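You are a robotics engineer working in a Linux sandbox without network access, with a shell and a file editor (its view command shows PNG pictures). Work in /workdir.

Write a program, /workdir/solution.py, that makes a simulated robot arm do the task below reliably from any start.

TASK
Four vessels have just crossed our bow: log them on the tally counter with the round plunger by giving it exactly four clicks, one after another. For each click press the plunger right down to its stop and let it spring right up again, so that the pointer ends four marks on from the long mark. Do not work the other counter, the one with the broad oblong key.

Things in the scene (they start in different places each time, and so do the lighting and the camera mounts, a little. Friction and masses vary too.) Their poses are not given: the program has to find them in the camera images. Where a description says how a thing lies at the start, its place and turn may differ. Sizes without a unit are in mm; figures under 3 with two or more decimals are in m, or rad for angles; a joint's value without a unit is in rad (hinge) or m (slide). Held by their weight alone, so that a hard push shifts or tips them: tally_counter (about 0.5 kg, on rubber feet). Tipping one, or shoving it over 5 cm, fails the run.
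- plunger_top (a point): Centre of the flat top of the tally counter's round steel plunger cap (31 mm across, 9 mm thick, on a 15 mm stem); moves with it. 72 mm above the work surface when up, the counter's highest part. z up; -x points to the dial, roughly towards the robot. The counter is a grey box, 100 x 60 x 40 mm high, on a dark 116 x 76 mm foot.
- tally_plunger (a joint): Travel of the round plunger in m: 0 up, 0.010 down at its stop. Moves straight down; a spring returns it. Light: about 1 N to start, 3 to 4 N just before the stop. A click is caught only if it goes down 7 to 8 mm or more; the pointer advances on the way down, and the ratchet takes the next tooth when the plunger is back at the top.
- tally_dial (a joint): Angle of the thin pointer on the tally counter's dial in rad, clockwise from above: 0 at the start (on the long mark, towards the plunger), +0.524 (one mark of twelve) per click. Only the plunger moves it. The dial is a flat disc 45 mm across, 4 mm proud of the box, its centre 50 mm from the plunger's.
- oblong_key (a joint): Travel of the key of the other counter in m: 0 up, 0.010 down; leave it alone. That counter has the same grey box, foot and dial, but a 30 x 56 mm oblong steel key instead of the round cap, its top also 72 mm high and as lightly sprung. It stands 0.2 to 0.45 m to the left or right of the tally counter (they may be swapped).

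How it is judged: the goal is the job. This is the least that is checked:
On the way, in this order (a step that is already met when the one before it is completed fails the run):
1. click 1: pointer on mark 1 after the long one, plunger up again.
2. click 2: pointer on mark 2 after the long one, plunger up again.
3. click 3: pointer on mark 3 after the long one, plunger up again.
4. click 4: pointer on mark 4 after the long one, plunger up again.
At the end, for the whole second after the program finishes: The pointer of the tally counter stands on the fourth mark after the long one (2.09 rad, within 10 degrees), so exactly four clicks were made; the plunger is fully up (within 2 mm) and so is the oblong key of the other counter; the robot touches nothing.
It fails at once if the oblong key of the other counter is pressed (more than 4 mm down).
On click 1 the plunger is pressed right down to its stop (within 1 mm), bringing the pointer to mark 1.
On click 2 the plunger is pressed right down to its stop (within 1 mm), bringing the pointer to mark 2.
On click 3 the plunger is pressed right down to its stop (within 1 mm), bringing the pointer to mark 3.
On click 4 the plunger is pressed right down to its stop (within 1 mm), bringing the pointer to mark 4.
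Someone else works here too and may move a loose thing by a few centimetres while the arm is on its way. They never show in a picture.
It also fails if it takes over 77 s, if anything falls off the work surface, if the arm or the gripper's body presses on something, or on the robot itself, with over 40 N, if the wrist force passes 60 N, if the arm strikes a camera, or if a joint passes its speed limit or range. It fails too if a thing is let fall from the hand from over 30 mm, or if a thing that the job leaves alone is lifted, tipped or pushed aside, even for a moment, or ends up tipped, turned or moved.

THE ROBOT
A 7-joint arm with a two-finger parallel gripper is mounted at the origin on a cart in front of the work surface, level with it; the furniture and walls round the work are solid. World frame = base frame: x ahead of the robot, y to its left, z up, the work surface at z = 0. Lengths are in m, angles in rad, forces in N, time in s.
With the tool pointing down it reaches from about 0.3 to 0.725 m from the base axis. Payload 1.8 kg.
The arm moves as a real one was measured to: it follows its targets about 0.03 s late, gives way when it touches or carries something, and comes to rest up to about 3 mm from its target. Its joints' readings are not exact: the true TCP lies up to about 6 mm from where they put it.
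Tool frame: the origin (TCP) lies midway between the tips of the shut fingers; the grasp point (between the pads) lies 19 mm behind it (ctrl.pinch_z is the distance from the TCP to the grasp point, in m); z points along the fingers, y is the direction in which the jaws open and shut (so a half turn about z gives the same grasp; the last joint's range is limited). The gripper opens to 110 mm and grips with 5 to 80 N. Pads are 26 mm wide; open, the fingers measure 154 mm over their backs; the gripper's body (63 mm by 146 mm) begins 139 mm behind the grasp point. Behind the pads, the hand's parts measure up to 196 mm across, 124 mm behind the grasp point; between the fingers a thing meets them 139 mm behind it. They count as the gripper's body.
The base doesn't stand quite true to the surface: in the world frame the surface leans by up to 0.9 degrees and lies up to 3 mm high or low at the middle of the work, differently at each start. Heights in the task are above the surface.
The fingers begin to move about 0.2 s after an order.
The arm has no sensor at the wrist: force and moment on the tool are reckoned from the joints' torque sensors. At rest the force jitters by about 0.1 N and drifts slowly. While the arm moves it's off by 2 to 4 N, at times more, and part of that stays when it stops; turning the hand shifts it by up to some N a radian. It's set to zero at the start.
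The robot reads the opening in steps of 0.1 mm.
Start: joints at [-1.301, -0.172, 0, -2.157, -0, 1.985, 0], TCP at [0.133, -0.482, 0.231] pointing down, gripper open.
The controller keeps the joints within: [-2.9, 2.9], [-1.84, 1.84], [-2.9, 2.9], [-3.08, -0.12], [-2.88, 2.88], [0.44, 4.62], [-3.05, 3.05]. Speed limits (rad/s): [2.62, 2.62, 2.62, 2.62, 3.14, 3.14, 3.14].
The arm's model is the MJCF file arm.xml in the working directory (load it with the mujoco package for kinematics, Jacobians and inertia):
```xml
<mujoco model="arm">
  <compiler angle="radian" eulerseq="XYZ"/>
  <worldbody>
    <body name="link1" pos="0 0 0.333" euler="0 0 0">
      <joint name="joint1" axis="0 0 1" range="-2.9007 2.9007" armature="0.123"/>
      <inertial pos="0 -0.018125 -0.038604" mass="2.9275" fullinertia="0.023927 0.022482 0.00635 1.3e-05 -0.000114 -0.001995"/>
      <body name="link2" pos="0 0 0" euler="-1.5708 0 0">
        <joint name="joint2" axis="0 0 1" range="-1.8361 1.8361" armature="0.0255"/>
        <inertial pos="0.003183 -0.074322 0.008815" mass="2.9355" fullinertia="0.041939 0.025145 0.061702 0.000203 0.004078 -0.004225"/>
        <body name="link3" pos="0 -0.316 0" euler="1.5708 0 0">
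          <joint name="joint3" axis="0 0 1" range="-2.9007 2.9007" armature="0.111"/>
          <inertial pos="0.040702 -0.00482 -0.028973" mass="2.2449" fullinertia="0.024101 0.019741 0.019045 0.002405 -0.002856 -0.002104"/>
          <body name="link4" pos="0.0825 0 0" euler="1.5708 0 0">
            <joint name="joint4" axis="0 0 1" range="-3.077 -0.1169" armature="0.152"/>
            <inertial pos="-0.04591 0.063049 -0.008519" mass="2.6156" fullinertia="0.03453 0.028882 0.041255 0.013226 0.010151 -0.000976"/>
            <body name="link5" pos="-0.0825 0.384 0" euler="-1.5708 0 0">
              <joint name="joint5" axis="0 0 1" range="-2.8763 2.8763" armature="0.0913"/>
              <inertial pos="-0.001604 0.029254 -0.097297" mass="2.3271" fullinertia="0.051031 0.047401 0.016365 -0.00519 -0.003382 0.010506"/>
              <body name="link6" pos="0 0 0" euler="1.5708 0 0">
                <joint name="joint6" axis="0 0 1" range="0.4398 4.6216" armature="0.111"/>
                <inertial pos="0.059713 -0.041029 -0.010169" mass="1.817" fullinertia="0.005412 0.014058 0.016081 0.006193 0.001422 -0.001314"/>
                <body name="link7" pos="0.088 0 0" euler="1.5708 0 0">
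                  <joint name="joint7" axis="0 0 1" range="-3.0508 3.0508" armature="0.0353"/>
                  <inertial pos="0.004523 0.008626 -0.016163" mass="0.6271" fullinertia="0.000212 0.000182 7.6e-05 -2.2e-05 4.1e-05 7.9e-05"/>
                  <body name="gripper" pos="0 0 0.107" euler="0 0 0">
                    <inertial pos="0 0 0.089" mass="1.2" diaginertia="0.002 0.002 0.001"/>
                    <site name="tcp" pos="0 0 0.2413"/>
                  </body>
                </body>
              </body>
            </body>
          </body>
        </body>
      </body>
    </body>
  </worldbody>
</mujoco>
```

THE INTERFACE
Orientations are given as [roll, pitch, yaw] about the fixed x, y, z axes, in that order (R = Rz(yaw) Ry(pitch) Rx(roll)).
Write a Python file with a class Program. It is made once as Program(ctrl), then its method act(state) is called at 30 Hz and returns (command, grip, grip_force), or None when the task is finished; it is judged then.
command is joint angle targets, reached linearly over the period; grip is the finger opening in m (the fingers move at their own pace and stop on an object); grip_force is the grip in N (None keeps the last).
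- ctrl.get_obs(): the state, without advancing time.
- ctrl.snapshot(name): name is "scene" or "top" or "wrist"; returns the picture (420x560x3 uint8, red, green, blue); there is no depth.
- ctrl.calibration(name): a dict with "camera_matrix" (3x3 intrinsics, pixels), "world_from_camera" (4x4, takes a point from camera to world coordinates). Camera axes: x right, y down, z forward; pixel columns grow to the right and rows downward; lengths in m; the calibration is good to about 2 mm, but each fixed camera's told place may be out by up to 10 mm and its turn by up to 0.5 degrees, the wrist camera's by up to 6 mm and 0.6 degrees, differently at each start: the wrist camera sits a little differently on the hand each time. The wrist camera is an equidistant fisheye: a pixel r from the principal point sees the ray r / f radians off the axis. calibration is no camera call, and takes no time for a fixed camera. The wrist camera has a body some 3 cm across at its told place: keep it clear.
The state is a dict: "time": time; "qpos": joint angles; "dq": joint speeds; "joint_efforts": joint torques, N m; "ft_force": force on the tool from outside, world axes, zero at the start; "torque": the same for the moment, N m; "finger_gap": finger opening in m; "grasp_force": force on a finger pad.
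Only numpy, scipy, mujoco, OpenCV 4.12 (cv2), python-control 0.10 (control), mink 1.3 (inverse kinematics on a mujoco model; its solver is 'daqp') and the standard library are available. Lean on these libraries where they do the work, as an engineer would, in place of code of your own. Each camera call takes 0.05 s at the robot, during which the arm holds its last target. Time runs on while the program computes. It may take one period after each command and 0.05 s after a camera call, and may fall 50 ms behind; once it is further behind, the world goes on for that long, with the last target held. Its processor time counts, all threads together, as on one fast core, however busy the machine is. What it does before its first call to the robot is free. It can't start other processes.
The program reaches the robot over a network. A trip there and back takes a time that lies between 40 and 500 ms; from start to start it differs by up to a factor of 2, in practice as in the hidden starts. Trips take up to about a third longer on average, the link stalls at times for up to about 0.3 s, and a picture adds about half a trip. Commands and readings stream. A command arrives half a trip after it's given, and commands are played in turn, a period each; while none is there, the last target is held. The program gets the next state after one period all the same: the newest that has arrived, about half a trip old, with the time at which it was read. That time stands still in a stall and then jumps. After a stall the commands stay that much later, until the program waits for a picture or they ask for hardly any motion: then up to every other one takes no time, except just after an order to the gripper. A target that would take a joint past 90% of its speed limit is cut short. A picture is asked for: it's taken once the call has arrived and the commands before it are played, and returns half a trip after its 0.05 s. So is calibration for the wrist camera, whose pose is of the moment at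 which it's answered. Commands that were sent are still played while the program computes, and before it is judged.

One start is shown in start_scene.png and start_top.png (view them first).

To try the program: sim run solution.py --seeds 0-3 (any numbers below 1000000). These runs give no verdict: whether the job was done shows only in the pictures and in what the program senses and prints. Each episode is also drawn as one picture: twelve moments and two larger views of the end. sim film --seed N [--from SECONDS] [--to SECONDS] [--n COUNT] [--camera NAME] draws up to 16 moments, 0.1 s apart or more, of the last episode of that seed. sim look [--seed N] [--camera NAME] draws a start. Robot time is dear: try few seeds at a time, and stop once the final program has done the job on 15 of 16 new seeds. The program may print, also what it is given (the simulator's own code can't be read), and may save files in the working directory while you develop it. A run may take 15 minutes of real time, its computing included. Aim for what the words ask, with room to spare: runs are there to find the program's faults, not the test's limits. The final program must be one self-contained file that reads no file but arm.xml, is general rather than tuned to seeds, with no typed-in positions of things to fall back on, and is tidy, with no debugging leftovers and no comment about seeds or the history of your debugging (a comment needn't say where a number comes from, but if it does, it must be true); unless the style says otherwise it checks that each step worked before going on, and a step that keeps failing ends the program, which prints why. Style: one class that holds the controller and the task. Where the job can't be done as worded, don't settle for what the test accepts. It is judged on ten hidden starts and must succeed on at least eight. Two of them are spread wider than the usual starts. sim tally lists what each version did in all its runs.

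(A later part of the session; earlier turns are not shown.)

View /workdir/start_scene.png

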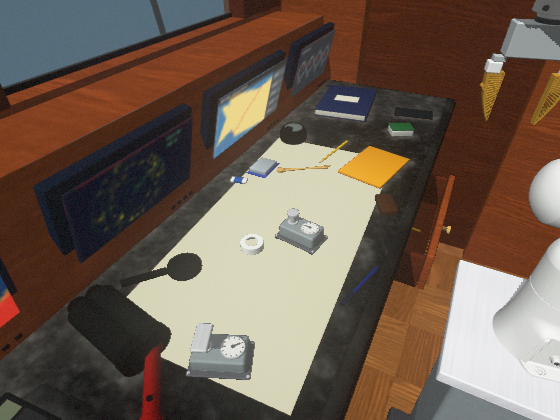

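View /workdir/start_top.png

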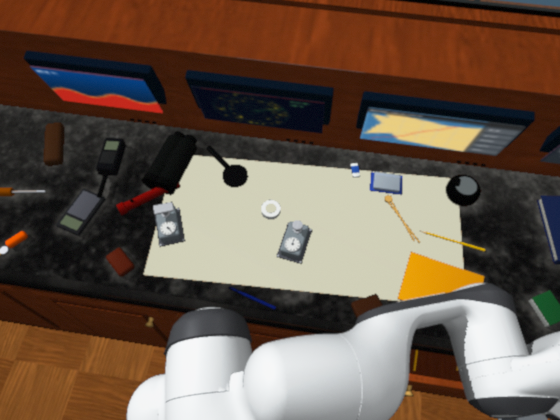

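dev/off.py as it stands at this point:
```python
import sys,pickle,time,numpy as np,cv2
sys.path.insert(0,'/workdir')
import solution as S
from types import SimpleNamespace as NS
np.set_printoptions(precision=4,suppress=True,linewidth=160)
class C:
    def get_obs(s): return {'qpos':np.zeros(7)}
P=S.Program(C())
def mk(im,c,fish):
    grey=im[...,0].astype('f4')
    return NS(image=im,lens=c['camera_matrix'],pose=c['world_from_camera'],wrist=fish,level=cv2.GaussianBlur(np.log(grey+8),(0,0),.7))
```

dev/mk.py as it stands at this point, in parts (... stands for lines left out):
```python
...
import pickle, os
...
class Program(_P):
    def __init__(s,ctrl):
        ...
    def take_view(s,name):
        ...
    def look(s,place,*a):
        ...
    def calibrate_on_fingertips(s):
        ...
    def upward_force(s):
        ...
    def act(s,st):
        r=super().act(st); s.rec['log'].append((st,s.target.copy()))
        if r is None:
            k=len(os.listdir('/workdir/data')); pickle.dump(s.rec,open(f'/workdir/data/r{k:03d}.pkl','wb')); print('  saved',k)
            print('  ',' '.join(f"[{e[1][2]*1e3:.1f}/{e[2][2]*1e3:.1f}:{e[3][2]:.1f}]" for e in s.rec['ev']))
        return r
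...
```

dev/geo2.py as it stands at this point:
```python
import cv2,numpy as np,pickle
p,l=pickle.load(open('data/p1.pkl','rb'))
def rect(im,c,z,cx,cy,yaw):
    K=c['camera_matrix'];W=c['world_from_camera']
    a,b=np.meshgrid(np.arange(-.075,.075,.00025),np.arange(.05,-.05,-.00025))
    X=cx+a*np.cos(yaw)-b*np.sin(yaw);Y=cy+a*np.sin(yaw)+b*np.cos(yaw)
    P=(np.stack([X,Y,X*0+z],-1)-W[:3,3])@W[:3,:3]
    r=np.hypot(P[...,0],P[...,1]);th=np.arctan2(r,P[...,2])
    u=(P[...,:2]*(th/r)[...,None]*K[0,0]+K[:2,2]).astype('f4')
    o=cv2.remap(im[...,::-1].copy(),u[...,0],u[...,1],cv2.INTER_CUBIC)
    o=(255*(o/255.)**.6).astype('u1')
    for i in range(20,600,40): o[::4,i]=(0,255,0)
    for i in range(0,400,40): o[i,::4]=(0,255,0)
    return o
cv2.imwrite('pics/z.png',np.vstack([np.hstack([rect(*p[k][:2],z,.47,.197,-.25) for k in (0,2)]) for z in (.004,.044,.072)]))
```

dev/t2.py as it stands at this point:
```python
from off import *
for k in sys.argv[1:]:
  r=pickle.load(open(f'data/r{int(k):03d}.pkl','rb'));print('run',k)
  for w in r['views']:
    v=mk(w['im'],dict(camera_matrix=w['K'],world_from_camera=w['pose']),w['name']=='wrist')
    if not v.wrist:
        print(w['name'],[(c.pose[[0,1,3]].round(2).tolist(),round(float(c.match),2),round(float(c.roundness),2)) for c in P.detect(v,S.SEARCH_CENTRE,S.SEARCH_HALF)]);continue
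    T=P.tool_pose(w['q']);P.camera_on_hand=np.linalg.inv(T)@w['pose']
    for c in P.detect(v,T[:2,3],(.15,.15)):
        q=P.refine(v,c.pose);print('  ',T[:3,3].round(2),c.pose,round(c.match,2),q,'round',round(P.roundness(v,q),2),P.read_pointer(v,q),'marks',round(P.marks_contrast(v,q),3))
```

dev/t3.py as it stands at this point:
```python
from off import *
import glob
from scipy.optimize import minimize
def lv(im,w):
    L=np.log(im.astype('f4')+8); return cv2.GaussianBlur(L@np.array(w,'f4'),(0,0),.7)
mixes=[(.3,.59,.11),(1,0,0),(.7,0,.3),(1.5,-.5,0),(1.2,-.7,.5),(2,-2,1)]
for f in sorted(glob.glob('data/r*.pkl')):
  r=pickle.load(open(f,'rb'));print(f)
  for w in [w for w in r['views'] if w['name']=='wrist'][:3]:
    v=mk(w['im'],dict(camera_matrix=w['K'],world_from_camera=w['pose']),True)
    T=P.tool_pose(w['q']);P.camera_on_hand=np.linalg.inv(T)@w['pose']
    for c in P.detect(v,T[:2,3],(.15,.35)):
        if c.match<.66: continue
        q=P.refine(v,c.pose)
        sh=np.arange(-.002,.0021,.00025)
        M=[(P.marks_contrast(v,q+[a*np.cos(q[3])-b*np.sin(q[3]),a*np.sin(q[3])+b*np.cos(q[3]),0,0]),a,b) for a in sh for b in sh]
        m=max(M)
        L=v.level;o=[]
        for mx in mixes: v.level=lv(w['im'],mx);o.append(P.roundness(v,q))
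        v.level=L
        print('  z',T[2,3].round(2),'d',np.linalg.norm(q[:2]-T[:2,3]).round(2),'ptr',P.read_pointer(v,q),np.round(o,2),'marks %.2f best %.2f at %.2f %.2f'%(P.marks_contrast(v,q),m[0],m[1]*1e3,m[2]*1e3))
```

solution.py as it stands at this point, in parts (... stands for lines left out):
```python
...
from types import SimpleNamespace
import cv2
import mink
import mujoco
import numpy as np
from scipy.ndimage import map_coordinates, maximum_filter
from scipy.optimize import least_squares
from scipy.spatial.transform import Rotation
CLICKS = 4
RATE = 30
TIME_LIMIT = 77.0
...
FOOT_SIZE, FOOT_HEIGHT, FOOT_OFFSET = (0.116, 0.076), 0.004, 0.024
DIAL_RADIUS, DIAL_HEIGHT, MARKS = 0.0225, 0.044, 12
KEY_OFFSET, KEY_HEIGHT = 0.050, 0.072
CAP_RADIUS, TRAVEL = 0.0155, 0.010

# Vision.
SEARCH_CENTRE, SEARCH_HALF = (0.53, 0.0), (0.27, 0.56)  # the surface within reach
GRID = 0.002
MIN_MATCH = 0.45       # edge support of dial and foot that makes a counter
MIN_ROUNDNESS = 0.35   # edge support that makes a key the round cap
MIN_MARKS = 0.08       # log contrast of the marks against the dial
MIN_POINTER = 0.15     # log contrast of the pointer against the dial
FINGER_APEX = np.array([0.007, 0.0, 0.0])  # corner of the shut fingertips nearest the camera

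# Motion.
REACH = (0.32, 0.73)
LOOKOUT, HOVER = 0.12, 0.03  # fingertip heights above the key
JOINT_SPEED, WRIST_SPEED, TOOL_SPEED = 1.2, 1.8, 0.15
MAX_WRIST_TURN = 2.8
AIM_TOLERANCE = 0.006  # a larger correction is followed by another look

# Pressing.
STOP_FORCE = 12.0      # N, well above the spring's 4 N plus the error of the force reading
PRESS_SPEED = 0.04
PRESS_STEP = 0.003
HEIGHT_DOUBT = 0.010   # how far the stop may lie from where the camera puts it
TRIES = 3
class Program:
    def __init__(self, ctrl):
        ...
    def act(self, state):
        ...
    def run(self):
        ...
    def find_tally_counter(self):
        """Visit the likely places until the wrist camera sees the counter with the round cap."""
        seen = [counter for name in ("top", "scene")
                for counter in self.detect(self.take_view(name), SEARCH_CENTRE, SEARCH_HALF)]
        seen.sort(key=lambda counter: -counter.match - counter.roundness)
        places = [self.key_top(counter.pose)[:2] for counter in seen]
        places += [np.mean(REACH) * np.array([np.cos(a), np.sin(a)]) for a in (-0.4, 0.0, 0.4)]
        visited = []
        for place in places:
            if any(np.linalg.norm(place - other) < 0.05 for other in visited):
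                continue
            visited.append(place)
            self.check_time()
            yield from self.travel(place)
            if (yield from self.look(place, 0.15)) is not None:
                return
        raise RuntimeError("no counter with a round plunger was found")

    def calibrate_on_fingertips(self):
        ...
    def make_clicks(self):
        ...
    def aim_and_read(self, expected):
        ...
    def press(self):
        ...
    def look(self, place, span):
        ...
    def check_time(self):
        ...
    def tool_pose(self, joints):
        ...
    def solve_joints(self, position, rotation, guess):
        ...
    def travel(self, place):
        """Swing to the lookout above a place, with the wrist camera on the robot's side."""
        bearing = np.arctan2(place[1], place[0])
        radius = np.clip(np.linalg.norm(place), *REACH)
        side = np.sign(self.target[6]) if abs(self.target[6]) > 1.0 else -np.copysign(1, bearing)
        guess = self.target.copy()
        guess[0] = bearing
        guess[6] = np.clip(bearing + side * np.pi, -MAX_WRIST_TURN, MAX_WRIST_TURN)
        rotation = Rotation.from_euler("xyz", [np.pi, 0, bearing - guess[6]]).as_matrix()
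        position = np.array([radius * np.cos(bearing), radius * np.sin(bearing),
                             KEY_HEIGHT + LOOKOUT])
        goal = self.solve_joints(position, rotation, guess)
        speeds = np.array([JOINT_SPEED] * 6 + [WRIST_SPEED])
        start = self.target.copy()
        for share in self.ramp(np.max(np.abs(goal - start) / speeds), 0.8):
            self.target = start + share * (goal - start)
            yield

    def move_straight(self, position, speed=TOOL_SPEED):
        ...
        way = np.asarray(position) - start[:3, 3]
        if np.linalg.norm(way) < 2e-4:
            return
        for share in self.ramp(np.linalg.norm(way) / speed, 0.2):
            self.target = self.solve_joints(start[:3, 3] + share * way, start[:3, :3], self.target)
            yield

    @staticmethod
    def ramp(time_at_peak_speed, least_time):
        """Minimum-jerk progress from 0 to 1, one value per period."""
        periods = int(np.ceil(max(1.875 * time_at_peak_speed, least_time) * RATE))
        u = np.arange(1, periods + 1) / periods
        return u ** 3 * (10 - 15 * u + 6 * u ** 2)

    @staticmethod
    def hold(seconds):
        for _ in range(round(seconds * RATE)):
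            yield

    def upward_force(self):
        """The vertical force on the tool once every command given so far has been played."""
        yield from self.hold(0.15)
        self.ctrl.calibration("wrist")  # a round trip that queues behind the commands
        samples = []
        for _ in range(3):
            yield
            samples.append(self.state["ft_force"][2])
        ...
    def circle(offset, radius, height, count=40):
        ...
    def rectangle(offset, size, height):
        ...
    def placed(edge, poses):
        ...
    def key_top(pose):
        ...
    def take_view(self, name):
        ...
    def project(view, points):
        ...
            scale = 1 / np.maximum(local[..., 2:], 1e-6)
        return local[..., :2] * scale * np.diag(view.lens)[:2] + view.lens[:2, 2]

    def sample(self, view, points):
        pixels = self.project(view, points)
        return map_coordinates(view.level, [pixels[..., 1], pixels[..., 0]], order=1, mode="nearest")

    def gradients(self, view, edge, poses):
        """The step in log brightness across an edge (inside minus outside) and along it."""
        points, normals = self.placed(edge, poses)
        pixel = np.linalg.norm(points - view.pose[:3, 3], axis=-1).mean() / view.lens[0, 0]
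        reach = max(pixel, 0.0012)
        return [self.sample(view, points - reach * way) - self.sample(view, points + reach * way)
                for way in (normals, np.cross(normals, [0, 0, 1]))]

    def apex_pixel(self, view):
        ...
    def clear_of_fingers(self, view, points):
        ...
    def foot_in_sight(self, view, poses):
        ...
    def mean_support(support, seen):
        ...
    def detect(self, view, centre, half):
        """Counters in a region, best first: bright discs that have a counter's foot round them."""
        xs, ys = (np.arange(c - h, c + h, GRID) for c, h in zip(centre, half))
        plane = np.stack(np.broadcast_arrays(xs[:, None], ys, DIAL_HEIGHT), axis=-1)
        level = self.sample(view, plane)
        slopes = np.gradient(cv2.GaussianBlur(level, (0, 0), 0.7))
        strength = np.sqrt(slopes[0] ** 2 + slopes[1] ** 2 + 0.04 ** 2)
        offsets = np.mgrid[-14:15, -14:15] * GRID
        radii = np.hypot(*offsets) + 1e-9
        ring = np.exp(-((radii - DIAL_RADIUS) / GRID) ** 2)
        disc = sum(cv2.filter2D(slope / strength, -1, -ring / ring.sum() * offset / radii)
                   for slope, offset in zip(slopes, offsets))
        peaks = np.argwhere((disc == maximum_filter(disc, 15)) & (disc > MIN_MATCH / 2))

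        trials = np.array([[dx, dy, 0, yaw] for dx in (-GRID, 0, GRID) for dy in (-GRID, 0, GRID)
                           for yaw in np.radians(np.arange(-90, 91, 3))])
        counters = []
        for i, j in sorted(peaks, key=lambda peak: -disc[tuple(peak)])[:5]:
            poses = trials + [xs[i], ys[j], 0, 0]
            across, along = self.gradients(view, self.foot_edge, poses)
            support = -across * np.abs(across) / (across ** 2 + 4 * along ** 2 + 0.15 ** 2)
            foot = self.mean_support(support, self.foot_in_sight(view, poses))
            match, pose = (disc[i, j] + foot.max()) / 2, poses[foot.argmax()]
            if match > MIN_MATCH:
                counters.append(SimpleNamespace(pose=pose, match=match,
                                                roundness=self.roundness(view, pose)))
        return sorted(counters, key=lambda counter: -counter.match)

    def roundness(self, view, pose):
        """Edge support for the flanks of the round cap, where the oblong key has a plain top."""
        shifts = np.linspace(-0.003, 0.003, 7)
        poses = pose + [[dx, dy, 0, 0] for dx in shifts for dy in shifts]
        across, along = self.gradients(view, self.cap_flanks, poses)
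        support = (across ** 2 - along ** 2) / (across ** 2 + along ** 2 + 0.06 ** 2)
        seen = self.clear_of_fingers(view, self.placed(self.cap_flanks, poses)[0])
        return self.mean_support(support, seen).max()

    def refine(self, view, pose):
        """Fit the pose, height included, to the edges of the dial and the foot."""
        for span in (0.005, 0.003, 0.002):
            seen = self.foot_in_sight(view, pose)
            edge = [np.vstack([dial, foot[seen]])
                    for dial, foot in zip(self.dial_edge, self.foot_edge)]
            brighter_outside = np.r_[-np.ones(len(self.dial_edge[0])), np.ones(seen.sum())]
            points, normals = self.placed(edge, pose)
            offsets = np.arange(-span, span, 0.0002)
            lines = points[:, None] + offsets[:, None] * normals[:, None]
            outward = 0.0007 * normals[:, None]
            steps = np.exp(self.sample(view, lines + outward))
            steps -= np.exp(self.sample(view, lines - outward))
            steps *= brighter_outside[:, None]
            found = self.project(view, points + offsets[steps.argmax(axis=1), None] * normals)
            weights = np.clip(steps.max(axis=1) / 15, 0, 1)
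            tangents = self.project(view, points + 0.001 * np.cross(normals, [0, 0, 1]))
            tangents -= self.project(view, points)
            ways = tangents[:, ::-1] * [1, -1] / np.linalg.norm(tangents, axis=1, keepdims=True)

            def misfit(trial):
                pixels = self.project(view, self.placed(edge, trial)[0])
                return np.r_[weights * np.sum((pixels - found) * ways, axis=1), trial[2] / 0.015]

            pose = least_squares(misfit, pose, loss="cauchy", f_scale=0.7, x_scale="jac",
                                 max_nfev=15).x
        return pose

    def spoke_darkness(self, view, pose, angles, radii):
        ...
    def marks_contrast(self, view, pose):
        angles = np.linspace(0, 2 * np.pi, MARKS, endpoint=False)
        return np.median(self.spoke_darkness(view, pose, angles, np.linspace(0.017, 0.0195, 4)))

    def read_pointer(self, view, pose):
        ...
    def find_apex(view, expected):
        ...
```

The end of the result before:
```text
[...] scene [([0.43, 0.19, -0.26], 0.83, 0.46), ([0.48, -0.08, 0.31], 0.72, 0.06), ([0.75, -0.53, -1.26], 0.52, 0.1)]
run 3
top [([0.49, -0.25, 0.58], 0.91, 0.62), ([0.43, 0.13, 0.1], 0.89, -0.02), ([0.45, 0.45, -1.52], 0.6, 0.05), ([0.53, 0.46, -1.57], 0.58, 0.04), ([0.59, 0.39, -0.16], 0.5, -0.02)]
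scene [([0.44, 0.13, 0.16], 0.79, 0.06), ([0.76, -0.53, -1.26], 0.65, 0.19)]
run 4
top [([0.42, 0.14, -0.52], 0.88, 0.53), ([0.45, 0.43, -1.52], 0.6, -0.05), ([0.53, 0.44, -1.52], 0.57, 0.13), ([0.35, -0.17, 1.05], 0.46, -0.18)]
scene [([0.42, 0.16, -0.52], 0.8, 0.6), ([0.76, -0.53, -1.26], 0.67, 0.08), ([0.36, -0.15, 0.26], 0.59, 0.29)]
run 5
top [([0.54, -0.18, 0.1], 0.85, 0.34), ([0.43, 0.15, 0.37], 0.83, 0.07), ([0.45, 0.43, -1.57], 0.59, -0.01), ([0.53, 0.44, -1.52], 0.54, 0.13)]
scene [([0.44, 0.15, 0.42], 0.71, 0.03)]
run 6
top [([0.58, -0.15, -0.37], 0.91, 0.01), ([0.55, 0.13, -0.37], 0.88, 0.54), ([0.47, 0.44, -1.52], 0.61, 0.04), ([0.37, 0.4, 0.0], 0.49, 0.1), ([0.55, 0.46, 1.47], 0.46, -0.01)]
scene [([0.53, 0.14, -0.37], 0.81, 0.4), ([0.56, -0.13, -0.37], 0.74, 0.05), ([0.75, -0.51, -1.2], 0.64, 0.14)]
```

```bash
cd /workdir; python - <<'E'
s=open('solution.py').read()
def rep(a,b):
    global s
    assert s.count(a)==1,a
    s=s.replace(a,b)
rep('''        angles = np.linspace(0, 2 * np.pi, MARKS, endpoint=False)
        return np.median(self.spoke_darkness(view, pose, angles, np.linspace(0.017, 0.0195, 4)))
''','''        """How clearly the dial shows its marks, allowing for a slight misfit of the pose."""
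        angles = np.linspace(0, 2 * np.pi, MARKS, endpoint=False)
        radii = np.linspace(0.017, 0.019, 3)
        return max(np.median(self.spoke_darkness(view, trial, angles, radii))
                   for trial in self.nudged(pose, 0.002, 5))
''')
rep('''        shifts = np.linspace(-0.003, 0.003, 7)
        poses = pose + [[dx, dy, 0, 0] for dx in shifts for dy in shifts]
''','''        poses = self.nudged(pose, 0.003, 7)
''')
rep('''    @staticmethod
    def key_top(''','''    @staticmethod
    def nudged(pose, span, count):
        """A square grid of poses round the given one."""
        shifts = np.linspace(-span, span, count)
        return np.add(pose, [[dx, dy, 0, 0] for dx in shifts for dy in shifts])

    @staticmethod
    def key_top(''')
rep('''        trials = np.array([[dx, dy, 0, yaw] for dx in (-GRID, 0, GRID) for dy in (-GRID, 0, GRID)
                           for yaw in np.radians(np.arange(-90, 91, 3))])
''','''        yaws = np.radians(np.arange(-90, 91, 3))
        trials = np.vstack([self.nudged([0, 0, 0, yaw], GRID, 3) for yaw in yaws])
''')
rep('''        """Swing to the lookout above a place, with the wrist camera on the robot's side."""
        bearing = np.arctan2(place[1], place[0])
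        radius = np.clip(np.linalg.norm(place), *REACH)
        side = np.sign(self.target[6]) if abs(self.target[6]) > 1.0 else -np.copysign(1, bearing)
''','''        """Swing to a lookout just beyond a place, with the wrist camera on the robot's side.

        From that side the fingers hide neither the key nor the dial.
        """
        bearing = np.arctan2(place[1], place[0])
        radius = np.clip(np.linalg.norm(place) + LOOKOUT_LEAD, *REACH)
        turned = abs(self.target[6]) > np.pi / 2
        side = np.sign(self.target[6] if turned and abs(bearing) < 0.2 else -bearing) or 1.0
''')
rep("JOINT_SPEED, WRIST","LOOKOUT_LEAD = 0.04           # puts the camera, not the fingers, above the counter\nJOINT_SPEED, WRIST")
rep("self.look(place, 0.15)","self.look(place, 0.2)")
rep("MIN_MARKS = 0.08","MIN_MARKS = 0.10")
open('solution.py','w').write(s)
E
python dev/mk.py; sim run dev/rec.py --seeds 1,7,6,5
```

```text
seed 1: ran (37.15 s, 1.09 s of it while the program computed)
  peaks (forces smoothed over 0.04 s; joint_speed as a share of its limit): {'wrist_N': 17.1, 'joint_speed': 0.57}
  printed:
      t=5.2 look [ 0.5444 -0.2427  0.0771] 0.576 round 0.70 marks 0.29 0
      cam [ 0.0731  0.0017 -0.2211] shift [-0.0021  0.005  -0.0005]
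      t=8.7 look [ 0.5462 -0.237   0.0709] 0.575 round 0.89 marks 0.38 0
      t=10.1 look [ 0.5461 -0.2369  0.0718] 0.577 round 0.83 marks 0.40 0
      t=17.3 look [ 0.5462 -0.2368  0.0708] 0.578 round 0.80 marks 0.41 1
    Click 1: 17 N at the stop, pointer on mark 1.
      t=23.2 look [ 0.5462 -0.2369  0.0711] 0.577 round 0.81 marks 0.36 2
    Click 2: 15 N at the stop, pointer on mark 2.
      t=28.9 look [ 0.5462 -0.2369  0.071 ] 0.577 round 0.81 marks 0.41 3
    Click 3: 15 N at the stop, pointer on mark 3.
      t=34.6 look [ 0.5462 -0.2368  0.0706] 0.578 round 0.79 marks 0.38 4
    Click 4: 16 N at the stop, pointer on mark 4.
    Done: the pointer stands on mark 4.
      saved 8
       [81.8/81.5:0.9] [61.8/65.4:8.9] [58.8/65.0:12.8] [55.8/64.6:17.5] [80.8/80.7:1.2] [55.8/64.6:16.2] [81.1/81.1:0.9] [55.8/64.6:16.3] [81.0/80.6:0.7] [55.8/64.6:16.7]
seed 7: ran (35.87 s, 1.59 s of it while the program computed)
  peaks (forces smoothed over 0.04 s; joint_speed as a share of its limit): {'wrist_N': 2.92, 'joint_speed': 0.61}
  printed:
      t=5.2 look: none
      t=12.4 look [ 0.4216 -0.2407  0.0722] -0.69 round 0.65 marks 0.33 0
      cam [ 0.0731  0.0017 -0.2211] shift [-0.004   0.0026 -0.0009]
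      t=15.6 look: none
      t=17.8 look: none
      t=20.0 look: none
      t=22.2 look: none
      t=24.4 look: none
      t=26.6 look: none
      t=28.8 look: none
      t=31.0 look: none
      t=33.2 look: none
    Stopped: could not line up on the plunger and read the pointer: [None, None, None, None, None, None, None, None, None].
      saved 10
       
seed 6: ran (34.43 s, 0.94 s of it while the program computed)
  peaks (forces smoothed over 0.04 s; joint_speed as a share of its limit): {'wrist_N': 13.92, 'joint_speed': 0.56}
  printed:
      t=4.8 look [0.5202 0.0966 0.0829] 0.127 round 0.74 marks 0.37 0
      cam [ 0.0731  0.0017 -0.2211] shift [-0.0028 -0.0009 -0.0006]
      t=8.0 look [0.5222 0.0968 0.077 ] 0.133 round 0.71 marks 0.50 0
      t=15.2 look [0.5221 0.0968 0.0772] 0.134 round 0.72 marks 0.54 1
    Click 1: 13 N at the stop, pointer on mark 1.
      t=20.8 look [0.522  0.0968 0.0781] 0.132 round 0.71 marks 0.55 2
    Click 2: 13 N at the stop, pointer on mark 2.
      t=26.4 look [0.5221 0.0968 0.0777] 0.133 round 0.71 marks 0.57 3
    Click 3: 13 N at the stop, pointer on mark 3.
      t=32.0 look [0.5221 0.0968 0.0779] 0.13 round 0.69 marks 0.51 4
    Click 4: 12 N at the stop, pointer on mark 4.
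    Done: the pointer stands on mark 4.
      saved 7
       [87.0/87.4:1.0] [67.0/68.5:4.3] [64.0/67.9:9.6] [61.0/67.5:14.4] [87.2/87.3:1.2] [61.0/67.6:14.1] [88.1/88.0:1.1] [61.0/67.6:13.7] [87.7/88.0:1.0] [61.0/67.5:13.5]
seed 5: ran (36.52 s, 1.14 s of it while the program computed)
  peaks (forces smoothed over 0.04 s; joint_speed as a share of its limit): {'wrist_N': 15.01, 'joint_speed': 0.57}
  printed:
      t=5.1 look [ 0.5426 -0.2931  0.0686] -0.373 round 0.82 marks 0.32 0
      cam [ 0.0731  0.0017 -0.2211] shift [-0.0097 -0.0007 -0.0022]
      t=9.1 look [ 0.5524 -0.2935  0.0657] -0.375 round 0.65 marks 0.48 0
      t=10.4 look [ 0.5519 -0.2931  0.0654] -0.374 round 0.85 marks 0.48 0
      t=16.8 look [ 0.5522 -0.2934  0.0652] -0.374 round 0.81 marks 0.47 1
    Click 1: 13 N at the stop, pointer on mark 1.
      t=22.5 look [ 0.5523 -0.2934  0.0655] -0.374 round 0.82 marks 0.48 2
    Click 2: 15 N at the stop, pointer on mark 2.
      t=28.1 look [ 0.5522 -0.2933  0.0654] -0.374 round 0.81 marks 0.49 3
    Click 3: 14 N at the stop, pointer on mark 3.
      t=33.9 look [ 0.5522 -0.2933  0.0654] -0.374 round 0.81 marks 0.49 4
    Click 4: 14 N at the stop, pointer on mark 4.
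    Done: the pointer stands on mark 4.
      saved 9
       [75.4/75.5:0.8] [55.4/60.8:9.7] [52.4/60.3:14.2] [75.2/75.2:1.0] [52.4/60.4:15.8] [75.5/75.5:0.7] [52.4/60.4:14.7] [75.4/75.5:1.2] [52.4/60.4:14.9]
seed 1 drawn, picture: /workdir/pics/film_11_1.png
seed 5 drawn, picture: /workdir/pics/film_11_5.png
seed 6 drawn, picture: /workdir/pics/film_11_6.png
seed 7 drawn, picture: /workdir/pics/film_11_7.png
4 run
```

```bash
cd /workdir; sed -i 's/^for k in sys.argv/S.MIN_MATCH=.3\nfor k in sys.argv/' dev/t2.py; python dev/t2.py 10 | head -24; python -c "
import cv2,numpy as np,pickle
o=[]
for k,i in ((10,3),(10,4),(10,5),(10,6)):
    w=pickle.load(open(f'data/r{k:03d}.pkl','rb'))['views'][i]
    o.append(cv2.resize(w['im'][70:270,170:390,::-1],None,fx=3,fy=3,interpolation=cv2.INTER_CUBIC))
cv2.imwrite('pics/z.png',np.vstack([np.hstack(o[:2]),np.hstack(o[2:])]))"
```

View /workdir/pics/z.png

```text
run 10
top [([0.56, 0.07, -0.21], 0.88, 0.03), ([0.46, 0.44, -1.52], 0.63, 0.12), ([0.54, 0.45, -1.57], 0.51, 0.1), ([0.61, 0.38, -0.05], 0.5, 0.08), ([0.38, -0.2, 0.26], 0.46, 0.15)]
scene [([0.54, 0.07, -0.21], 0.75, 0.1), ([0.37, -0.2, -0.58], 0.54, 0.32), ([0.75, -0.53, -1.2], 0.52, 0.11), ([0.58, 0.43, -0.58], 0.33, 0.16), ([0.74, -0.18, -0.89], 0.33, 0.08)]
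   [0.64 0.06 0.19] [ 0.5569  0.0586  0.     -0.2094] 0.83 [ 0.5577  0.0597  0.0075 -0.2181] round 0.06 5 marks 0.361
   [0.64 0.06 0.19] [0.6049 0.0566 0.     1.3614] 0.32 [0.6026 0.0565 0.0052 1.3662] round 0.0 None marks 0.003
   [ 0.45 -0.24  0.19] [ 0.3818 -0.21    0.     -0.6807] 0.52 [ 0.3831 -0.2089  0.0001 -0.6898] round 0.65 0 marks 0.33
   [ 0.45 -0.24  0.19] [ 0.3578 -0.3     0.     -1.5184] 0.5 [ 0.3571 -0.2966  0.0232 -1.5152] round 0.4 None marks 0.002
   [ 0.45 -0.24  0.19] [ 0.4138 -0.244   0.      0.9425] 0.4 [ 0.414  -0.2407  0.0002  0.8848] round 0.03 None marks 0.0
   [ 0.45 -0.24  0.19] [ 0.3118 -0.296   0.      0.0524] 0.37 [ 0.3134 -0.2956  0.0078  0.0688] round 0.19 9 marks 0.002
   [ 0.42 -0.24  0.1 ] [ 0.3797 -0.2061  0.      1.5708] 0.53 [ 0.3845 -0.2057 -0.0215  1.5925] round 0.01 4 marks 0.0
   [ 0.42 -0.24  0.1 ] [ 0.3577 -0.2961  0.     -1.5184] 0.46 [ 0.355  -0.2913  0.018  -1.5151] round 0.37 None marks 0.0
   [ 0.42 -0.24  0.1 ] [ 0.3457 -0.1001  0.     -1.5184] 0.46 [ 0.3469 -0.0954 -0.0113 -1.5071] round 0.21 None marks 0.0
   [ 0.42 -0.24  0.1 ] [ 0.3037 -0.2981  0.      0.8901] 0.33 [ 0.3034 -0.2969 -0.0178  0.8751] round 0.4 6 marks 0.009
   [ 0.42 -0.24  0.1 ] [ 0.3857 -0.2041  0.      1.5184] 0.52 [ 0.3885 -0.2031 -0.0207  1.4835] round 0.01 4 marks 0.06
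   [ 0.42 -0.24  0.1 ] [ 0.3617 -0.2941  0.     -1.5184] 0.45 [ 0.359  -0.2889  0.0188 -1.5148] round 0.28 None marks 0.0
   [ 0.42 -0.24  0.1 ] [ 0.3497 -0.0921  0.     -1.5184] 0.42 [ 0.3503 -0.0898 -0.0072 -1.5066] round 0.08 None marks 0.0
   [ 0.42 -0.24  0.1 ] [ 0.3077 -0.2941  0.      0.8901] 0.32 [ 0.3071 -0.2942 -0.0165  0.882 ] round 0.44 6 marks 0.008
   [ 0.42 -0.24  0.19] [ 0.3627 -0.2965  0.     -1.5184] 0.45 [ 0.3591 -0.292   0.0254 -1.5183] round 0.39 None marks 0.0
   [ 0.42 -0.24  0.19] [ 0.3847 -0.2045  0.     -1.5708] 0.38 [ 0.3882 -0.2042 -0.0227 -1.6017] round -0.03 10 marks 0.008
   [ 0.42 -0.24  0.19] [ 0.3047 -0.2945  0.      0.8901] 0.34 [ 0.3041 -0.2926 -0.0034  0.8757] round 0.38 5 marks 0.004
   [ 0.42 -0.24  0.19] [ 0.3047 -0.3805  0.     -0.0524] 0.31 [ 0.3062 -0.3769  0.0056 -0.0842] round 0.36 8 marks 0.007
   [ 0.42 -0.24  0.1 ] [ 0.3838 -0.2042  0.      1.5184] 0.52 [ 0.3884 -0.2032 -0.0199  1.4835] round 0.03 4 marks 0.05
   [ 0.42 -0.24  0.1 ] [ 0.3618 -0.2962  0.     -1.5184] 0.45 [ 0.359  -0.2893  0.0194 -1.514 ] round 0.32 None marks 0.0
   [ 0.42 -0.24  0.1 ] [ 0.3498 -0.0942  0.     -1.5184] 0.42 [ 0.349  -0.095   0.0048 -1.5067] round 0.12 None marks 0.001
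```

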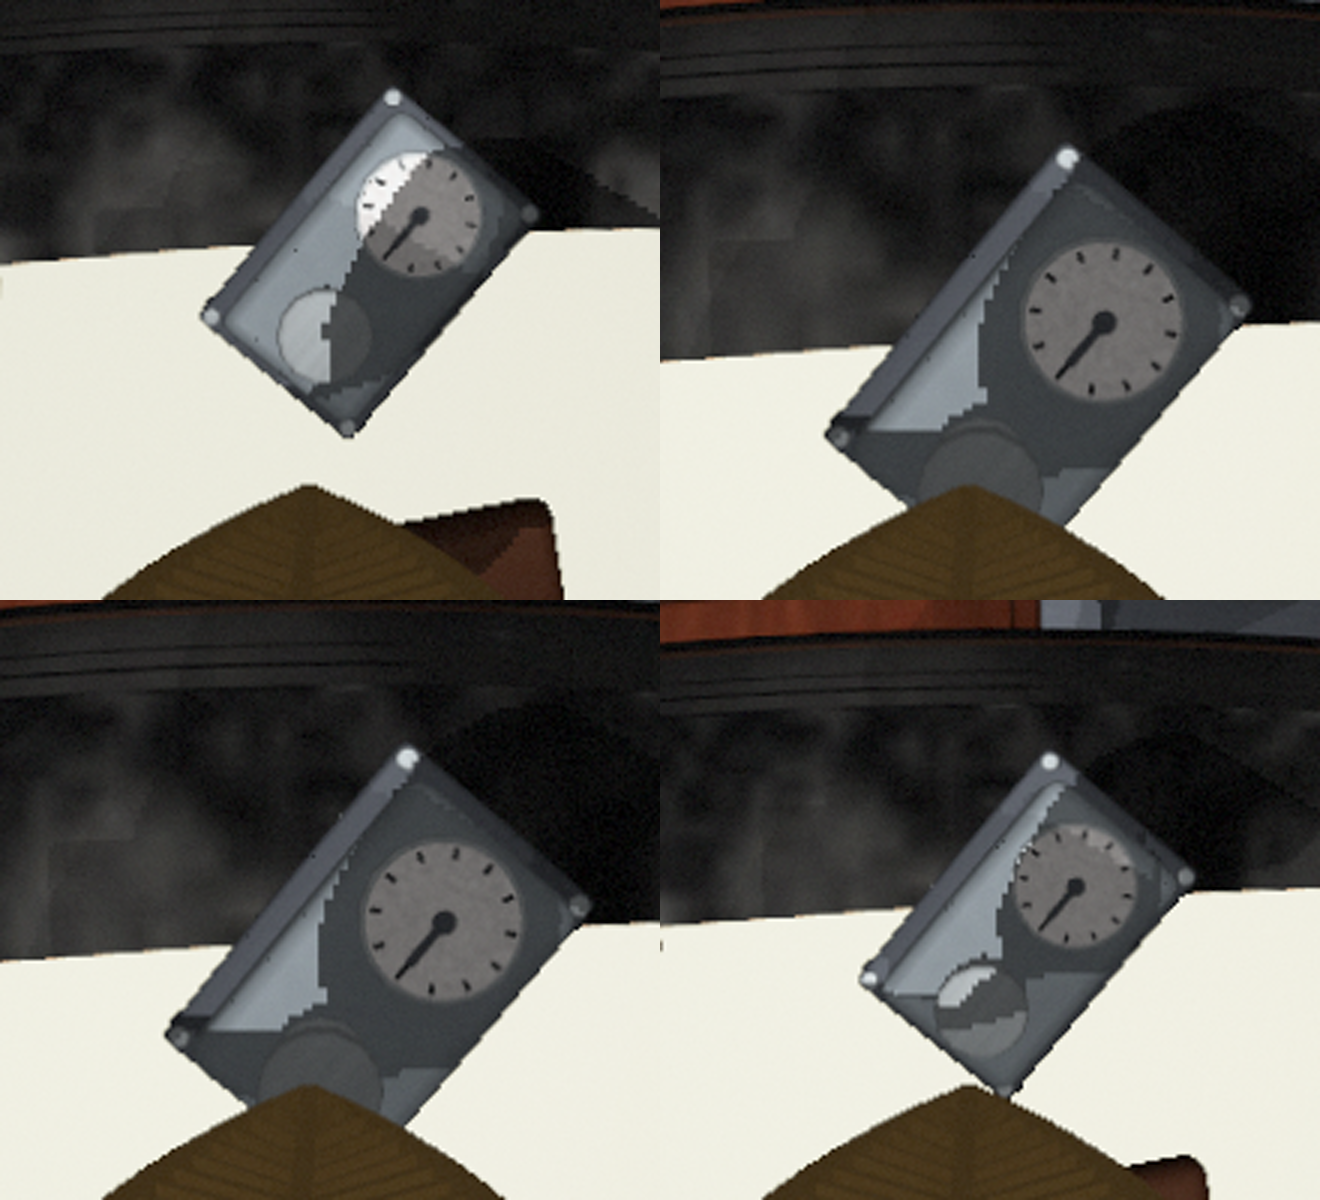

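```bash
cd /workdir; python - <<'E'
s=open('solution.py').read()
def rep(a,b):
    global s
    assert s.count(a)==1,a
    s=s.replace(a,b)
rep('''    def gradients(self, view, edge, poses):
        """The step in log brightness across an edge (inside minus outside) and along it."""
''','''    def edge_support(self, view, edge, poses):
        """For each point of an edge: near 1 if the picture has an edge there running its way.

        Either side may be the brighter, since a counter may stand on the chart or the dark desk.
        """
''')
rep('''        return [self.sample(view, points - reach * way) - self.sample(view, points + reach * way)
                for way in (normals, np.cross(normals, [0, 0, 1]))]
''','''        across, along = (
            (self.sample(view, points - reach * way) - self.sample(view, points + reach * way)) ** 2
            for way in (normals, np.cross(normals, [0, 0, 1])))
        return (across - along) / (across + along + faint ** 2)
''')
rep("def edge_support(self, view, edge, poses)","def edge_support(self, view, edge, poses, faint)")
rep('''            across, along = self.gradients(view, self.foot_edge, poses)
            support = -across * np.abs(across) / (across ** 2 + 4 * along ** 2 + 0.15 ** 2)
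''','''            support = self.edge_support(view, self.foot_edge, poses, faint=0.15)
''')
rep('''        across, along = self.gradients(view, self.cap_flanks, poses)
        support = (across ** 2 - along ** 2) / (across ** 2 + along ** 2 + 0.06 ** 2)
''','''        support = self.edge_support(view, self.cap_flanks, poses, faint=0.06)
''')
rep('''            brighter_outside = np.r_[-np.ones(len(self.dial_edge[0])), np.ones(seen.sum())]
''','')
rep('''            steps = np.exp(self.sample(view, lines + outward))
            steps -= np.exp(self.sample(view, lines - outward))
            steps *= brighter_outside[:, None]
''','''            steps = np.exp(self.sample(view, lines - outward))
            steps -= np.exp(self.sample(view, lines + outward))
            first_of_foot = len(self.dial_edge[0])
            steps[first_of_foot:] = np.abs(steps[first_of_foot:])
''')
open('solution.py','w').write(s)
E
cat > dev/t4.py <<'E'
from off import *
import glob
rng=np.random.default_rng(0)
def darken(im):
    f=im.astype('f4');r,g,b=f[...,0],f[...,1],f[...,2]
    m=((g-b)/(g+1)>.035)&((g-b)/(g+1)<.25)&(g>110)
    n,l,st,_=cv2.connectedComponentsWithStats(cv2.erode(m.astype('u1'),np.ones((3,3))))
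    m=cv2.dilate(np.isin(l,[i for i in range(1,n) if st[i,4]>4500]).astype('u1'),np.ones((5,5)))
    t=cv2.GaussianBlur(rng.normal(size=m.shape),(0,0),5);t=np.clip(35+12*t/t.std(),10,80)+rng.normal(size=m.shape)*2
    a=cv2.GaussianBlur(m.astype('f4'),(0,0),.5)[...,None]
    return (f*(1-a)+a*t[...,None]).clip(0,255).astype('u1')
def find(im,w,T):
    v=mk(im,dict(camera_matrix=w['K'],world_from_camera=w['pose']),True)
    for c in P.detect(v,T[:2,3],(.12,.12)):
        q=P.refine(v,c.pose);m=P.marks_contrast(v,q)
        if m>S.MIN_MARKS:
            d=P.spoke_darkness(v,q,np.radians(np.arange(0,360,2)),np.linspace(.007,.015,9));k=d.argmax();far=np.abs((np.arange(180)-k+90)%180-90)>10
            return P.key_top(q),'m%.2f r%.2f k%.2f p%s(%d %.2f/%.2f)'%(c.match,P.roundness(v,q),m,P.read_pointer(v,q),2*k,d.max(),d[far].max())
    return np.full(3,np.nan),'NONE'
for f in sorted(glob.glob('data/r*.pkl'))[int(sys.argv[1]):]:
  r=pickle.load(open(f,'rb'));print(f)
  for w in r['views'][:2]:
    v=mk(w['im'],dict(camera_matrix=w['K'],world_from_camera=w['pose']),False)
    print('  ',w['name'],[(c.pose[[0,1,3]].round(2).tolist(),round(float(c.match),2),round(float(c.roundness),2)) for c in P.detect(v,S.SEARCH_CENTRE,S.SEARCH_HALF)])
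  for w in r['views'][2:]:
    if 'counter' not in w: continue
    T=P.tool_pose(w['q']);P.camera_on_hand=np.linalg.inv(T)@w['pose']
    a=find(w['im'],w,T);D=darken(w['im']);b=find(D,w,T)
    print('   z%.2f'%T[2,3],a[0],a[1],'| dark',((b[0]-a[0])*1e3).round(1),b[1])
cv2.imwrite('pics/m.png',D[...,::-1])
E
python dev/t4.py 0
```

```text
data/r002.pkl
   top [([0.45, 0.2, -0.26], 0.91, 0.5), ([0.5, -0.08, 0.31], 0.9, 0.1), ([0.55, 0.45, -1.52], 0.65, 0.16), ([0.47, 0.44, -1.52], 0.6, -0.02), ([0.61, 0.38, -0.21], 0.46, 0.05)]
   scene [([0.43, 0.19, -0.26], 0.84, 0.46), ([0.48, -0.08, 0.31], 0.73, 0.06), ([0.75, -0.53, -1.26], 0.5, 0.1)]
   z0.19 [0.4927 0.1846 0.0803] m0.89 r0.80 k0.36 p0(0 0.79/0.01) | dark [  1.4   0.8 -20.8] m0.75 r0.86 k0.30 p0(0 0.76/0.01)
   z0.10 [0.4939 0.1859 0.0811] m0.80 r0.80 k0.53 p0(0 0.87/0.01) | dark [  0.8   0.3 -13. ] m0.77 r0.83 k0.49 p0(358 0.82/0.01)
   z0.11 [0.4938 0.1859 0.0814] m0.84 r0.79 k0.57 p1(28 0.72/0.25) | dark [  1.1   0.6 -15.4] m0.70 r0.81 k0.48 p1(28 0.79/0.16)
   z0.11 [0.4939 0.1859 0.0815] m0.86 r0.81 k0.57 p2(60 0.67/0.26) | dark [  1.    0.6 -15.1] m0.69 r0.82 k0.48 p2(58 0.72/0.15)
   z0.11 [0.4938 0.1859 0.0813] m0.83 r0.82 k0.63 p3(88 0.43/0.26) | dark [  1.2   0.9 -16.7] m0.72 r0.85 k0.48 p3(86 0.51/0.15)
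   z0.11 [0.4939 0.1859 0.0813] m0.84 r0.79 k0.55 p4(120 0.78/0.29) | dark [  1.1   1.  -17. ] m0.68 r0.82 k0.48 p4(118 0.81/0.15)
data/r003.pkl
   top [([0.49, -0.25, 0.58], 0.92, 0.62), ([0.43, 0.13, 0.1], 0.91, -0.02), ([0.53, 0.46, -1.47], 0.61, 0.14), ([0.45, 0.45, -1.57], 0.57, 0.06), ([0.59, 0.39, -0.31], 0.48, -0.13)]
   scene [([0.44, 0.13, 0.16], 0.8, 0.1), ([0.76, -0.53, -1.26], 0.64, 0.19)]
   z0.19 [ 0.5446 -0.2432  0.0694] m0.91 r0.69 k0.32 p0(4 0.57/0.02) | dark [  3.   -1.9 -13.8] m0.82 r0.77 k0.26 p0(0 0.58/0.01)
   z0.19 [0.4929 0.123  0.0761] m0.88 r0.19 k0.26 p5(152 0.47/0.03) | dark [  2.1   1.4 -23.5] m0.77 r0.12 k0.22 p5(150 0.50/0.01)
   z0.19 [nan nan nan] NONE | dark [nan nan nan] NONE
   z0.19 [nan nan nan] NONE | dark [nan nan nan] NONE
   z0.19 [nan nan nan] NONE | dark [nan nan nan] NONE
   z0.19 [0.4904 0.122  0.0666] m0.71 r-0.06 k0.22 p5(158 0.29/0.04) | dark [nan nan nan] NONE
   z0.19 [0.4916 0.128  0.0691] m0.90 r0.04 k0.26 p5(146 0.48/0.10) | dark [  1.4  -2.2 -14.5] m0.88 r0.01 k0.24 p5(150 0.50/0.11)
data/r004.pkl
   top [([0.42, 0.14, -0.52], 0.89, 0.53), ([0.36, -0.17, 0.16], 0.84, -0.02), ([0.54, 0.44, -1.52], 0.6, 0.13), ([0.45, 0.43, -1.57], 0.56, -0.03)]
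   scene [([0.36, -0.15, 0.16], 0.85, 0.06), ([0.42, 0.16, -0.52], 0.81, 0.6), ([0.76, -0.53, -0.52], 0.65, 0.16), ([0.34, 0.0, -1.47], 0.46, 0.02)]
   z0.19 [0.4655 0.124  0.0622] m0.94 r0.85 k0.28 p0(356 0.69/0.02) | dark [  1.8   1.1 -15.5] m0.70 r0.83 k0.24 p0(358 0.70/0.02)
   z0.09 [0.4695 0.1264 0.0638] m0.94 r0.84 k0.45 p0(354 0.81/0.02) | dark [nan nan nan] NONE
   z0.10 [0.4693 0.1263 0.0636] m0.94 r0.85 k0.46 p1(22 0.73/0.13) | dark [nan nan nan] NONE
   z0.10 [0.4693 0.1263 0.0633] m0.93 r0.85 k0.46 p2(54 0.69/0.13) | dark [ 1.5  0.8 -9.5] m0.63 r0.84 k0.34 p2(58 0.79/0.13)
   z0.10 [0.4693 0.1263 0.0638] m0.94 r0.85 k0.48 p3(86 0.69/0.13) | dark [nan nan nan] NONE
   z0.09 [0.4693 0.1263 0.0633] m0.93 r0.83 k0.48 p4(120 0.68/0.14) | dark [nan nan nan] NONE
data/r005.pkl
   top [([0.54, -0.18, 0.1], 0.85, 0.34), ([0.43, 0.15, 0.37], 0.84, 0.07), ([0.53, 0.44, -1.52], 0.62, 0.11), ([0.45, 0.43, -1.57], 0.56, -0.01), ([0.73, 0.55, 1.57], 0.46, 0.1)]
   scene [([0.44, 0.15, 0.42], 0.72, 0.03)]
   z0.19 [ 0.6051 -0.1782  0.0731] m0.90 r0.37 k0.32 p0(358 0.62/0.01) | dark [  2.1  -0.3 -19.3] m0.59 r0.38 k0.29 p0(0 0.61/0.01)
   z0.10 [ 0.6112 -0.176   0.0747] m0.90 r0.75 k0.47 p0(358 0.77/0.02) | dark [  1.4  -1.1 -16.2] m0.63 r0.69 k0.34 p0(358 0.78/0.02)
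   z0.10 [ 0.6111 -0.1759  0.0746] m0.91 r0.63 k0.45 p0(358 0.76/0.02) | dark [  1.4  -2.7 -19. ] m0.65 r0.53 k0.17 p0(356 0.78/0.01)
   z0.10 [ 0.6111 -0.1761  0.0745] m0.90 r0.64 k0.43 p1(24 0.68/0.14) | dark [  1.   -0.9 -15.9] m0.65 r0.65 k0.34 p1(24 0.73/0.08)
   z0.10 [ 0.6111 -0.176   0.0745] m0.90 r0.67 k0.44 p2(54 0.51/0.13) | dark [  0.9   2.9 -18.6] m0.62 r0.63 k0.14 p2(60 0.61/0.09)
   z0.10 [ 0.6111 -0.1761  0.0747] m0.90 r0.64 k0.44 p3(86 0.67/0.14) | dark [  1.    1.2 -16.2] m0.61 r0.64 k0.35 p3(88 0.75/0.08)
   z0.10 [ 0.6111 -0.176   0.0746] m0.90 r0.65 k0.43 p4(118 0.66/0.14) | dark [  1.    2.2 -18.4] m0.61 r0.61 k0.21 p4(120 0.74/0.09)
data/r006.pkl
   top [([0.58, -0.15, -0.37], 0.91, 0.0), ([0.55, 0.13, -0.37], 0.88, 0.54), ([0.37, 0.4, -0.1], 0.68, 0.03), ([0.55, 0.46, -0.21], 0.59, 0.26), ([0.47, 0.44, -1.52], 0.59, 0.04)]
   scene [([0.53, 0.14, -0.37], 0.82, 0.4), ([0.56, -0.13, -0.37], 0.75, 0.05), ([0.75, -0.51, -1.2], 0.63, 0.11)]
   z0.19 [0.5977 0.1132 0.0741] m0.88 r0.83 k0.36 p0(6 0.68/0.01) | dark [  0.8  -0.7 -16.9] m0.68 r0.90 k0.33 p0(2 0.69/0.01)
   z0.10 [0.5984 0.1129 0.0749] m0.89 r0.82 k0.52 p0(6 0.78/0.02) | dark [  0.8  -1.5 -23. ] m0.65 r0.72 k0.37 p0(356 0.76/0.01)
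   z0.10 [0.5984 0.1129 0.0751] m0.88 r0.75 k0.53 p1(32 0.79/0.22) | dark [  0.4  -1.4 -23.1] m0.68 r0.68 k0.37 p1(20 0.78/0.04)
   z0.10 [0.5984 0.1129 0.0751] m0.89 r0.82 k0.52 p2(60 0.75/0.22) | dark [  0.5  -1.3 -23.4] m0.68 r0.78 k0.34 p2(50 0.71/0.04)
   z0.10 [0.5984 0.1129 0.0753] m0.89 r0.74 k0.50 p3(88 0.79/0.22) | dark [  0.8  -1.5 -23.5] m0.66 r0.82 k0.36 p3(84 0.73/0.06)
   z0.10 [0.5984 0.1129 0.0751] m0.89 r0.84 k0.52 p4(116 0.78/0.23) | dark [  0.7  -1.5 -23.3] m0.73 r0.81 k0.37 p4(116 0.68/0.07)
data/r007.pkl
   top [([0.58, -0.19, 0.1], 0.83, 0.0), ([0.47, 0.09, 0.16], 0.82, 0.36), ([0.36, 0.39, -0.1], 0.65, -0.09), ([0.54, 0.45, -0.21], 0.51, 0.2)]
   scene [([0.47, 0.09, 0.16], 0.8, 0.46), ([0.58, -0.19, 0.16], 0.7, 0.25)]
   z0.19 [0.5202 0.0966 0.0828] m0.85 r0.74 k0.37 p0(0 0.63/0.01) | dark [ -1.   -1.  -16.4] m0.63 r0.82 k0.34 p0(2 0.64/0.01)
   z0.11 [0.5222 0.0968 0.077 ] m0.84 r0.71 k0.51 p0(2 0.86/0.02) | dark [ 0.8 -0.9 -4.9] m0.59 r0.63 k0.51 p0(0 0.87/0.02)
   z0.11 [0.5221 0.0968 0.0772] m0.89 r0.72 k0.55 p1(28 0.85/0.13) | dark [ 1.  -1.2 -5.3] m0.68 r0.69 k0.51 p1(28 0.83/0.15)
   z0.11 [0.5221 0.0968 0.078 ] m0.89 r0.71 k0.55 p2(56 0.83/0.13) | dark [ 1.  -1.1 -5.7] m0.60 r0.65 k0.49 p2(56 0.79/0.16)
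   z0.11 [0.5221 0.0968 0.0778] m0.89 r0.71 k0.57 p3(84 0.81/0.14) | dark [ 1.  -1.3 -5.9] m0.62 r0.67 k0.51 p3(86 0.82/0.15)
   z0.11 [0.5221 0.0968 0.0778] m0.89 r0.70 k0.50 p4(114 0.78/0.12) | dark [  1.   -0.2 -12.9] m0.64 r0.60 k0.39 p4(114 0.83/0.09)
data/r008.pkl
   top [([0.49, -0.25, 0.58], 0.92, 0.62), ([0.43, 0.13, 0.1], 0.91, -0.02), ([0.53, 0.46, -1.47], 0.61, 0.14), ([0.45, 0.45, -1.57], 0.57, 0.06), ([0.59, 0.39, -0.31], 0.48, -0.13)]
   scene [([0.44, 0.13, 0.16], 0.8, 0.1), ([0.76, -0.53, -1.26], 0.64, 0.19)]
   z0.19 [ 0.5444 -0.2427  0.0771] m0.89 r0.70 k0.29 p0(358 0.42/0.01) | dark [  0.8  -1.1 -19.3] m0.77 r0.74 k0.27 p0(0 0.40/0.01)
   z0.11 [ 0.5462 -0.2369  0.0709] m0.86 r0.89 k0.38 p0(6 0.57/0.02) | dark [ 1.8 -0.9 -8.8] m0.79 r0.77 k0.35 p0(2 0.59/0.01)
   z0.10 [ 0.5461 -0.2369  0.0717] m0.87 r0.83 k0.40 p0(4 0.56/0.01) | dark [ 1.8 -1.1 -8.5] m0.73 r0.80 k0.32 p0(2 0.57/0.01)
   z0.10 [ 0.5462 -0.2369  0.0708] m0.88 r0.80 k0.41 p1(30 0.60/0.05) | dark [ 1.8 -1.1 -8.5] m0.78 r0.78 k0.33 p1(30 0.59/0.07)
   z0.10 [ 0.5461 -0.2369  0.0711] m0.88 r0.81 k0.36 p2(56 0.58/0.06) | dark [ 1.8 -1.  -9.2] m0.70 r0.79 k0.32 p2(56 0.56/0.08)
   z0.10 [ 0.5461 -0.2369  0.0709] m0.88 r0.81 k0.41 p3(84 0.51/0.06) | dark [ 1.8 -1.  -8.2] m0.79 r0.80 k0.35 p3(86 0.55/0.08)
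   z0.10 [ 0.5462 -0.2368  0.0708] m0.88 r0.79 k0.39 p4(112 0.68/0.05) | dark [ 1.7 -1.  -8.9] m0.75 r0.78 k0.33 p4(118 0.71/0.07)
data/r009.pkl
   top [([0.49, -0.27, -0.37], 0.9, 0.36), ([0.64, 0.07, -0.58], 0.85, 0.03), ([0.46, 0.43, -1.57], 0.61, 0.01), ([0.54, 0.45, -0.21], 0.59, 0.35), ([0.33, -0.21, -0.84], 0.58, 0.15)]
   scene [([0.65, 0.07, -0.52], 0.84, 0.05), ([0.77, -0.53, -1.26], 0.68, 0.04), ([0.35, -0.17, -1.36], 0.54, 0.03)]
   z0.19 [ 0.5426 -0.2931  0.0686] m0.91 r0.82 k0.32 p0(0 0.62/0.01) | dark [ -0.5   0.8 -28.3] m0.65 r0.93 k0.22 p0(354 0.55/0.02)
   z0.10 [ 0.5524 -0.2935  0.0656] m0.92 r0.65 k0.48 p0(356 0.79/0.04) | dark [ 1.4  0.8 -7.9] m0.82 r0.61 k0.47 p0(358 0.78/0.00)
   z0.10 [ 0.5519 -0.2931  0.0656] m0.92 r0.85 k0.49 p0(356 0.79/0.02) | dark [ 1.2  0.7 -8. ] m0.84 r0.84 k0.48 p0(358 0.79/0.00)
   z0.10 [ 0.5522 -0.2934  0.0653] m0.92 r0.85 k0.47 p1(24 0.74/0.14) | dark [ 1.4  1.  -8.6] m0.84 r0.85 k0.44 p1(28 0.74/0.16)
   z0.09 [ 0.5522 -0.2934  0.0654] m0.92 r0.82 k0.49 p2(54 0.74/0.14) | dark [ 1.2  0.7 -8.3] m0.79 r0.85 k0.46 p2(58 0.75/0.15)
   z0.09 [ 0.5522 -0.2933  0.0654] m0.92 r0.81 k0.49 p3(86 0.72/0.14) | dark [ 1.2  0.8 -8.1] m0.80 r0.87 k0.48 p3(88 0.77/0.16)
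   z0.09 [ 0.5522 -0.2933  0.0654] m0.92 r0.81 k0.49 p4(116 0.70/0.15) | dark [ 1.2  0.8 -8.3] m0.75 r0.86 k0.49 p4(118 0.75/0.17)
data/r010.pkl
   top [([0.56, 0.07, -0.21], 0.89, 0.03), ([0.38, -0.2, -0.68], 0.82, 0.45), ([0.46, 0.44, -1.52], 0.61, 0.12), ([0.54, 0.46, -0.21], 0.58, 0.36), ([0.61, 0.38, -0.26], 0.45, 0.02)]
   scene [([0.37, -0.19, -0.68], 0.84, 0.36), ([0.54, 0.07, -0.21], 0.76, 0.1), ([0.75, -0.53, -1.2], 0.51, 0.11)]
   z0.19 [0.6065 0.0489 0.0795] m0.84 r0.06 k0.36 p5(150 0.72/0.19) | dark [ -1.6  -0.6 -19.9] m0.66 r0.06 k0.35 p5(148 0.69/0.11)
   z0.19 [ 0.4217 -0.2405  0.0716] m0.86 r0.64 k0.32 p0(4 0.67/0.02) | dark [ -1.2   1.5 -18. ] m0.67 r0.85 k0.24 p0(358 0.69/0.03)
   z0.10 [ 0.425  -0.2362  0.0608] m0.88 r0.73 k0.44 p0(356 0.88/0.01) | dark [0.5 0.9 0.1] m0.88 r0.71 k0.44 p0(358 0.88/0.01)
   z0.19 [ 0.425  -0.2373  0.057 ] m0.73 r0.74 k0.29 p0(358 0.71/0.01) | dark [ 0.8  1.  -0.1] m0.76 r0.78 k0.29 p0(358 0.71/0.01)
   z0.10 [ 0.425  -0.2362  0.0609] m0.89 r0.74 k0.45 p0(356 0.86/0.02) | dark [0.5 0.8 0.2] m0.88 r0.73 k0.45 p0(358 0.87/0.02)
   z0.19 [ 0.425  -0.2373  0.0572] m0.74 r0.73 k0.28 p0(358 0.69/0.02) | dark [ 0.7  0.9 -0.6] m0.76 r0.76 k0.29 p0(358 0.69/0.01)
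   z0.10 [ 0.425  -0.2362  0.0606] m0.89 r0.71 k0.43 p0(356 0.86/0.02) | dark [0.5 0.8 0.4] m0.88 r0.73 k0.42 p0(358 0.87/0.02)
   z0.19 [ 0.425  -0.2373  0.0576] m0.74 r0.74 k0.28 p0(358 0.70/0.01) | dark [ 0.7  0.9 -1. ] m0.76 r0.76 k0.28 p0(358 0.70/0.01)
   z0.10 [ 0.425  -0.2362  0.0608] m0.90 r0.72 k0.45 p0(356 0.87/0.02) | dark [0.5 0.7 0.4] m0.89 r0.73 k0.45 p0(358 0.87/0.02)
   z0.19 [ 0.425  -0.2372  0.057 ] m0.75 r0.74 k0.28 p0(358 0.72/0.01) | dark [ 0.7  0.8 -0.1] m0.77 r0.74 k0.29 p0(358 0.71/0.01)
   z0.10 [ 0.425  -0.2362  0.0609] m0.88 r0.74 k0.43 p0(356 0.86/0.01) | dark [0.5 0.7 0. ] m0.88 r0.76 k0.43 p0(358 0.87/0.01)
```

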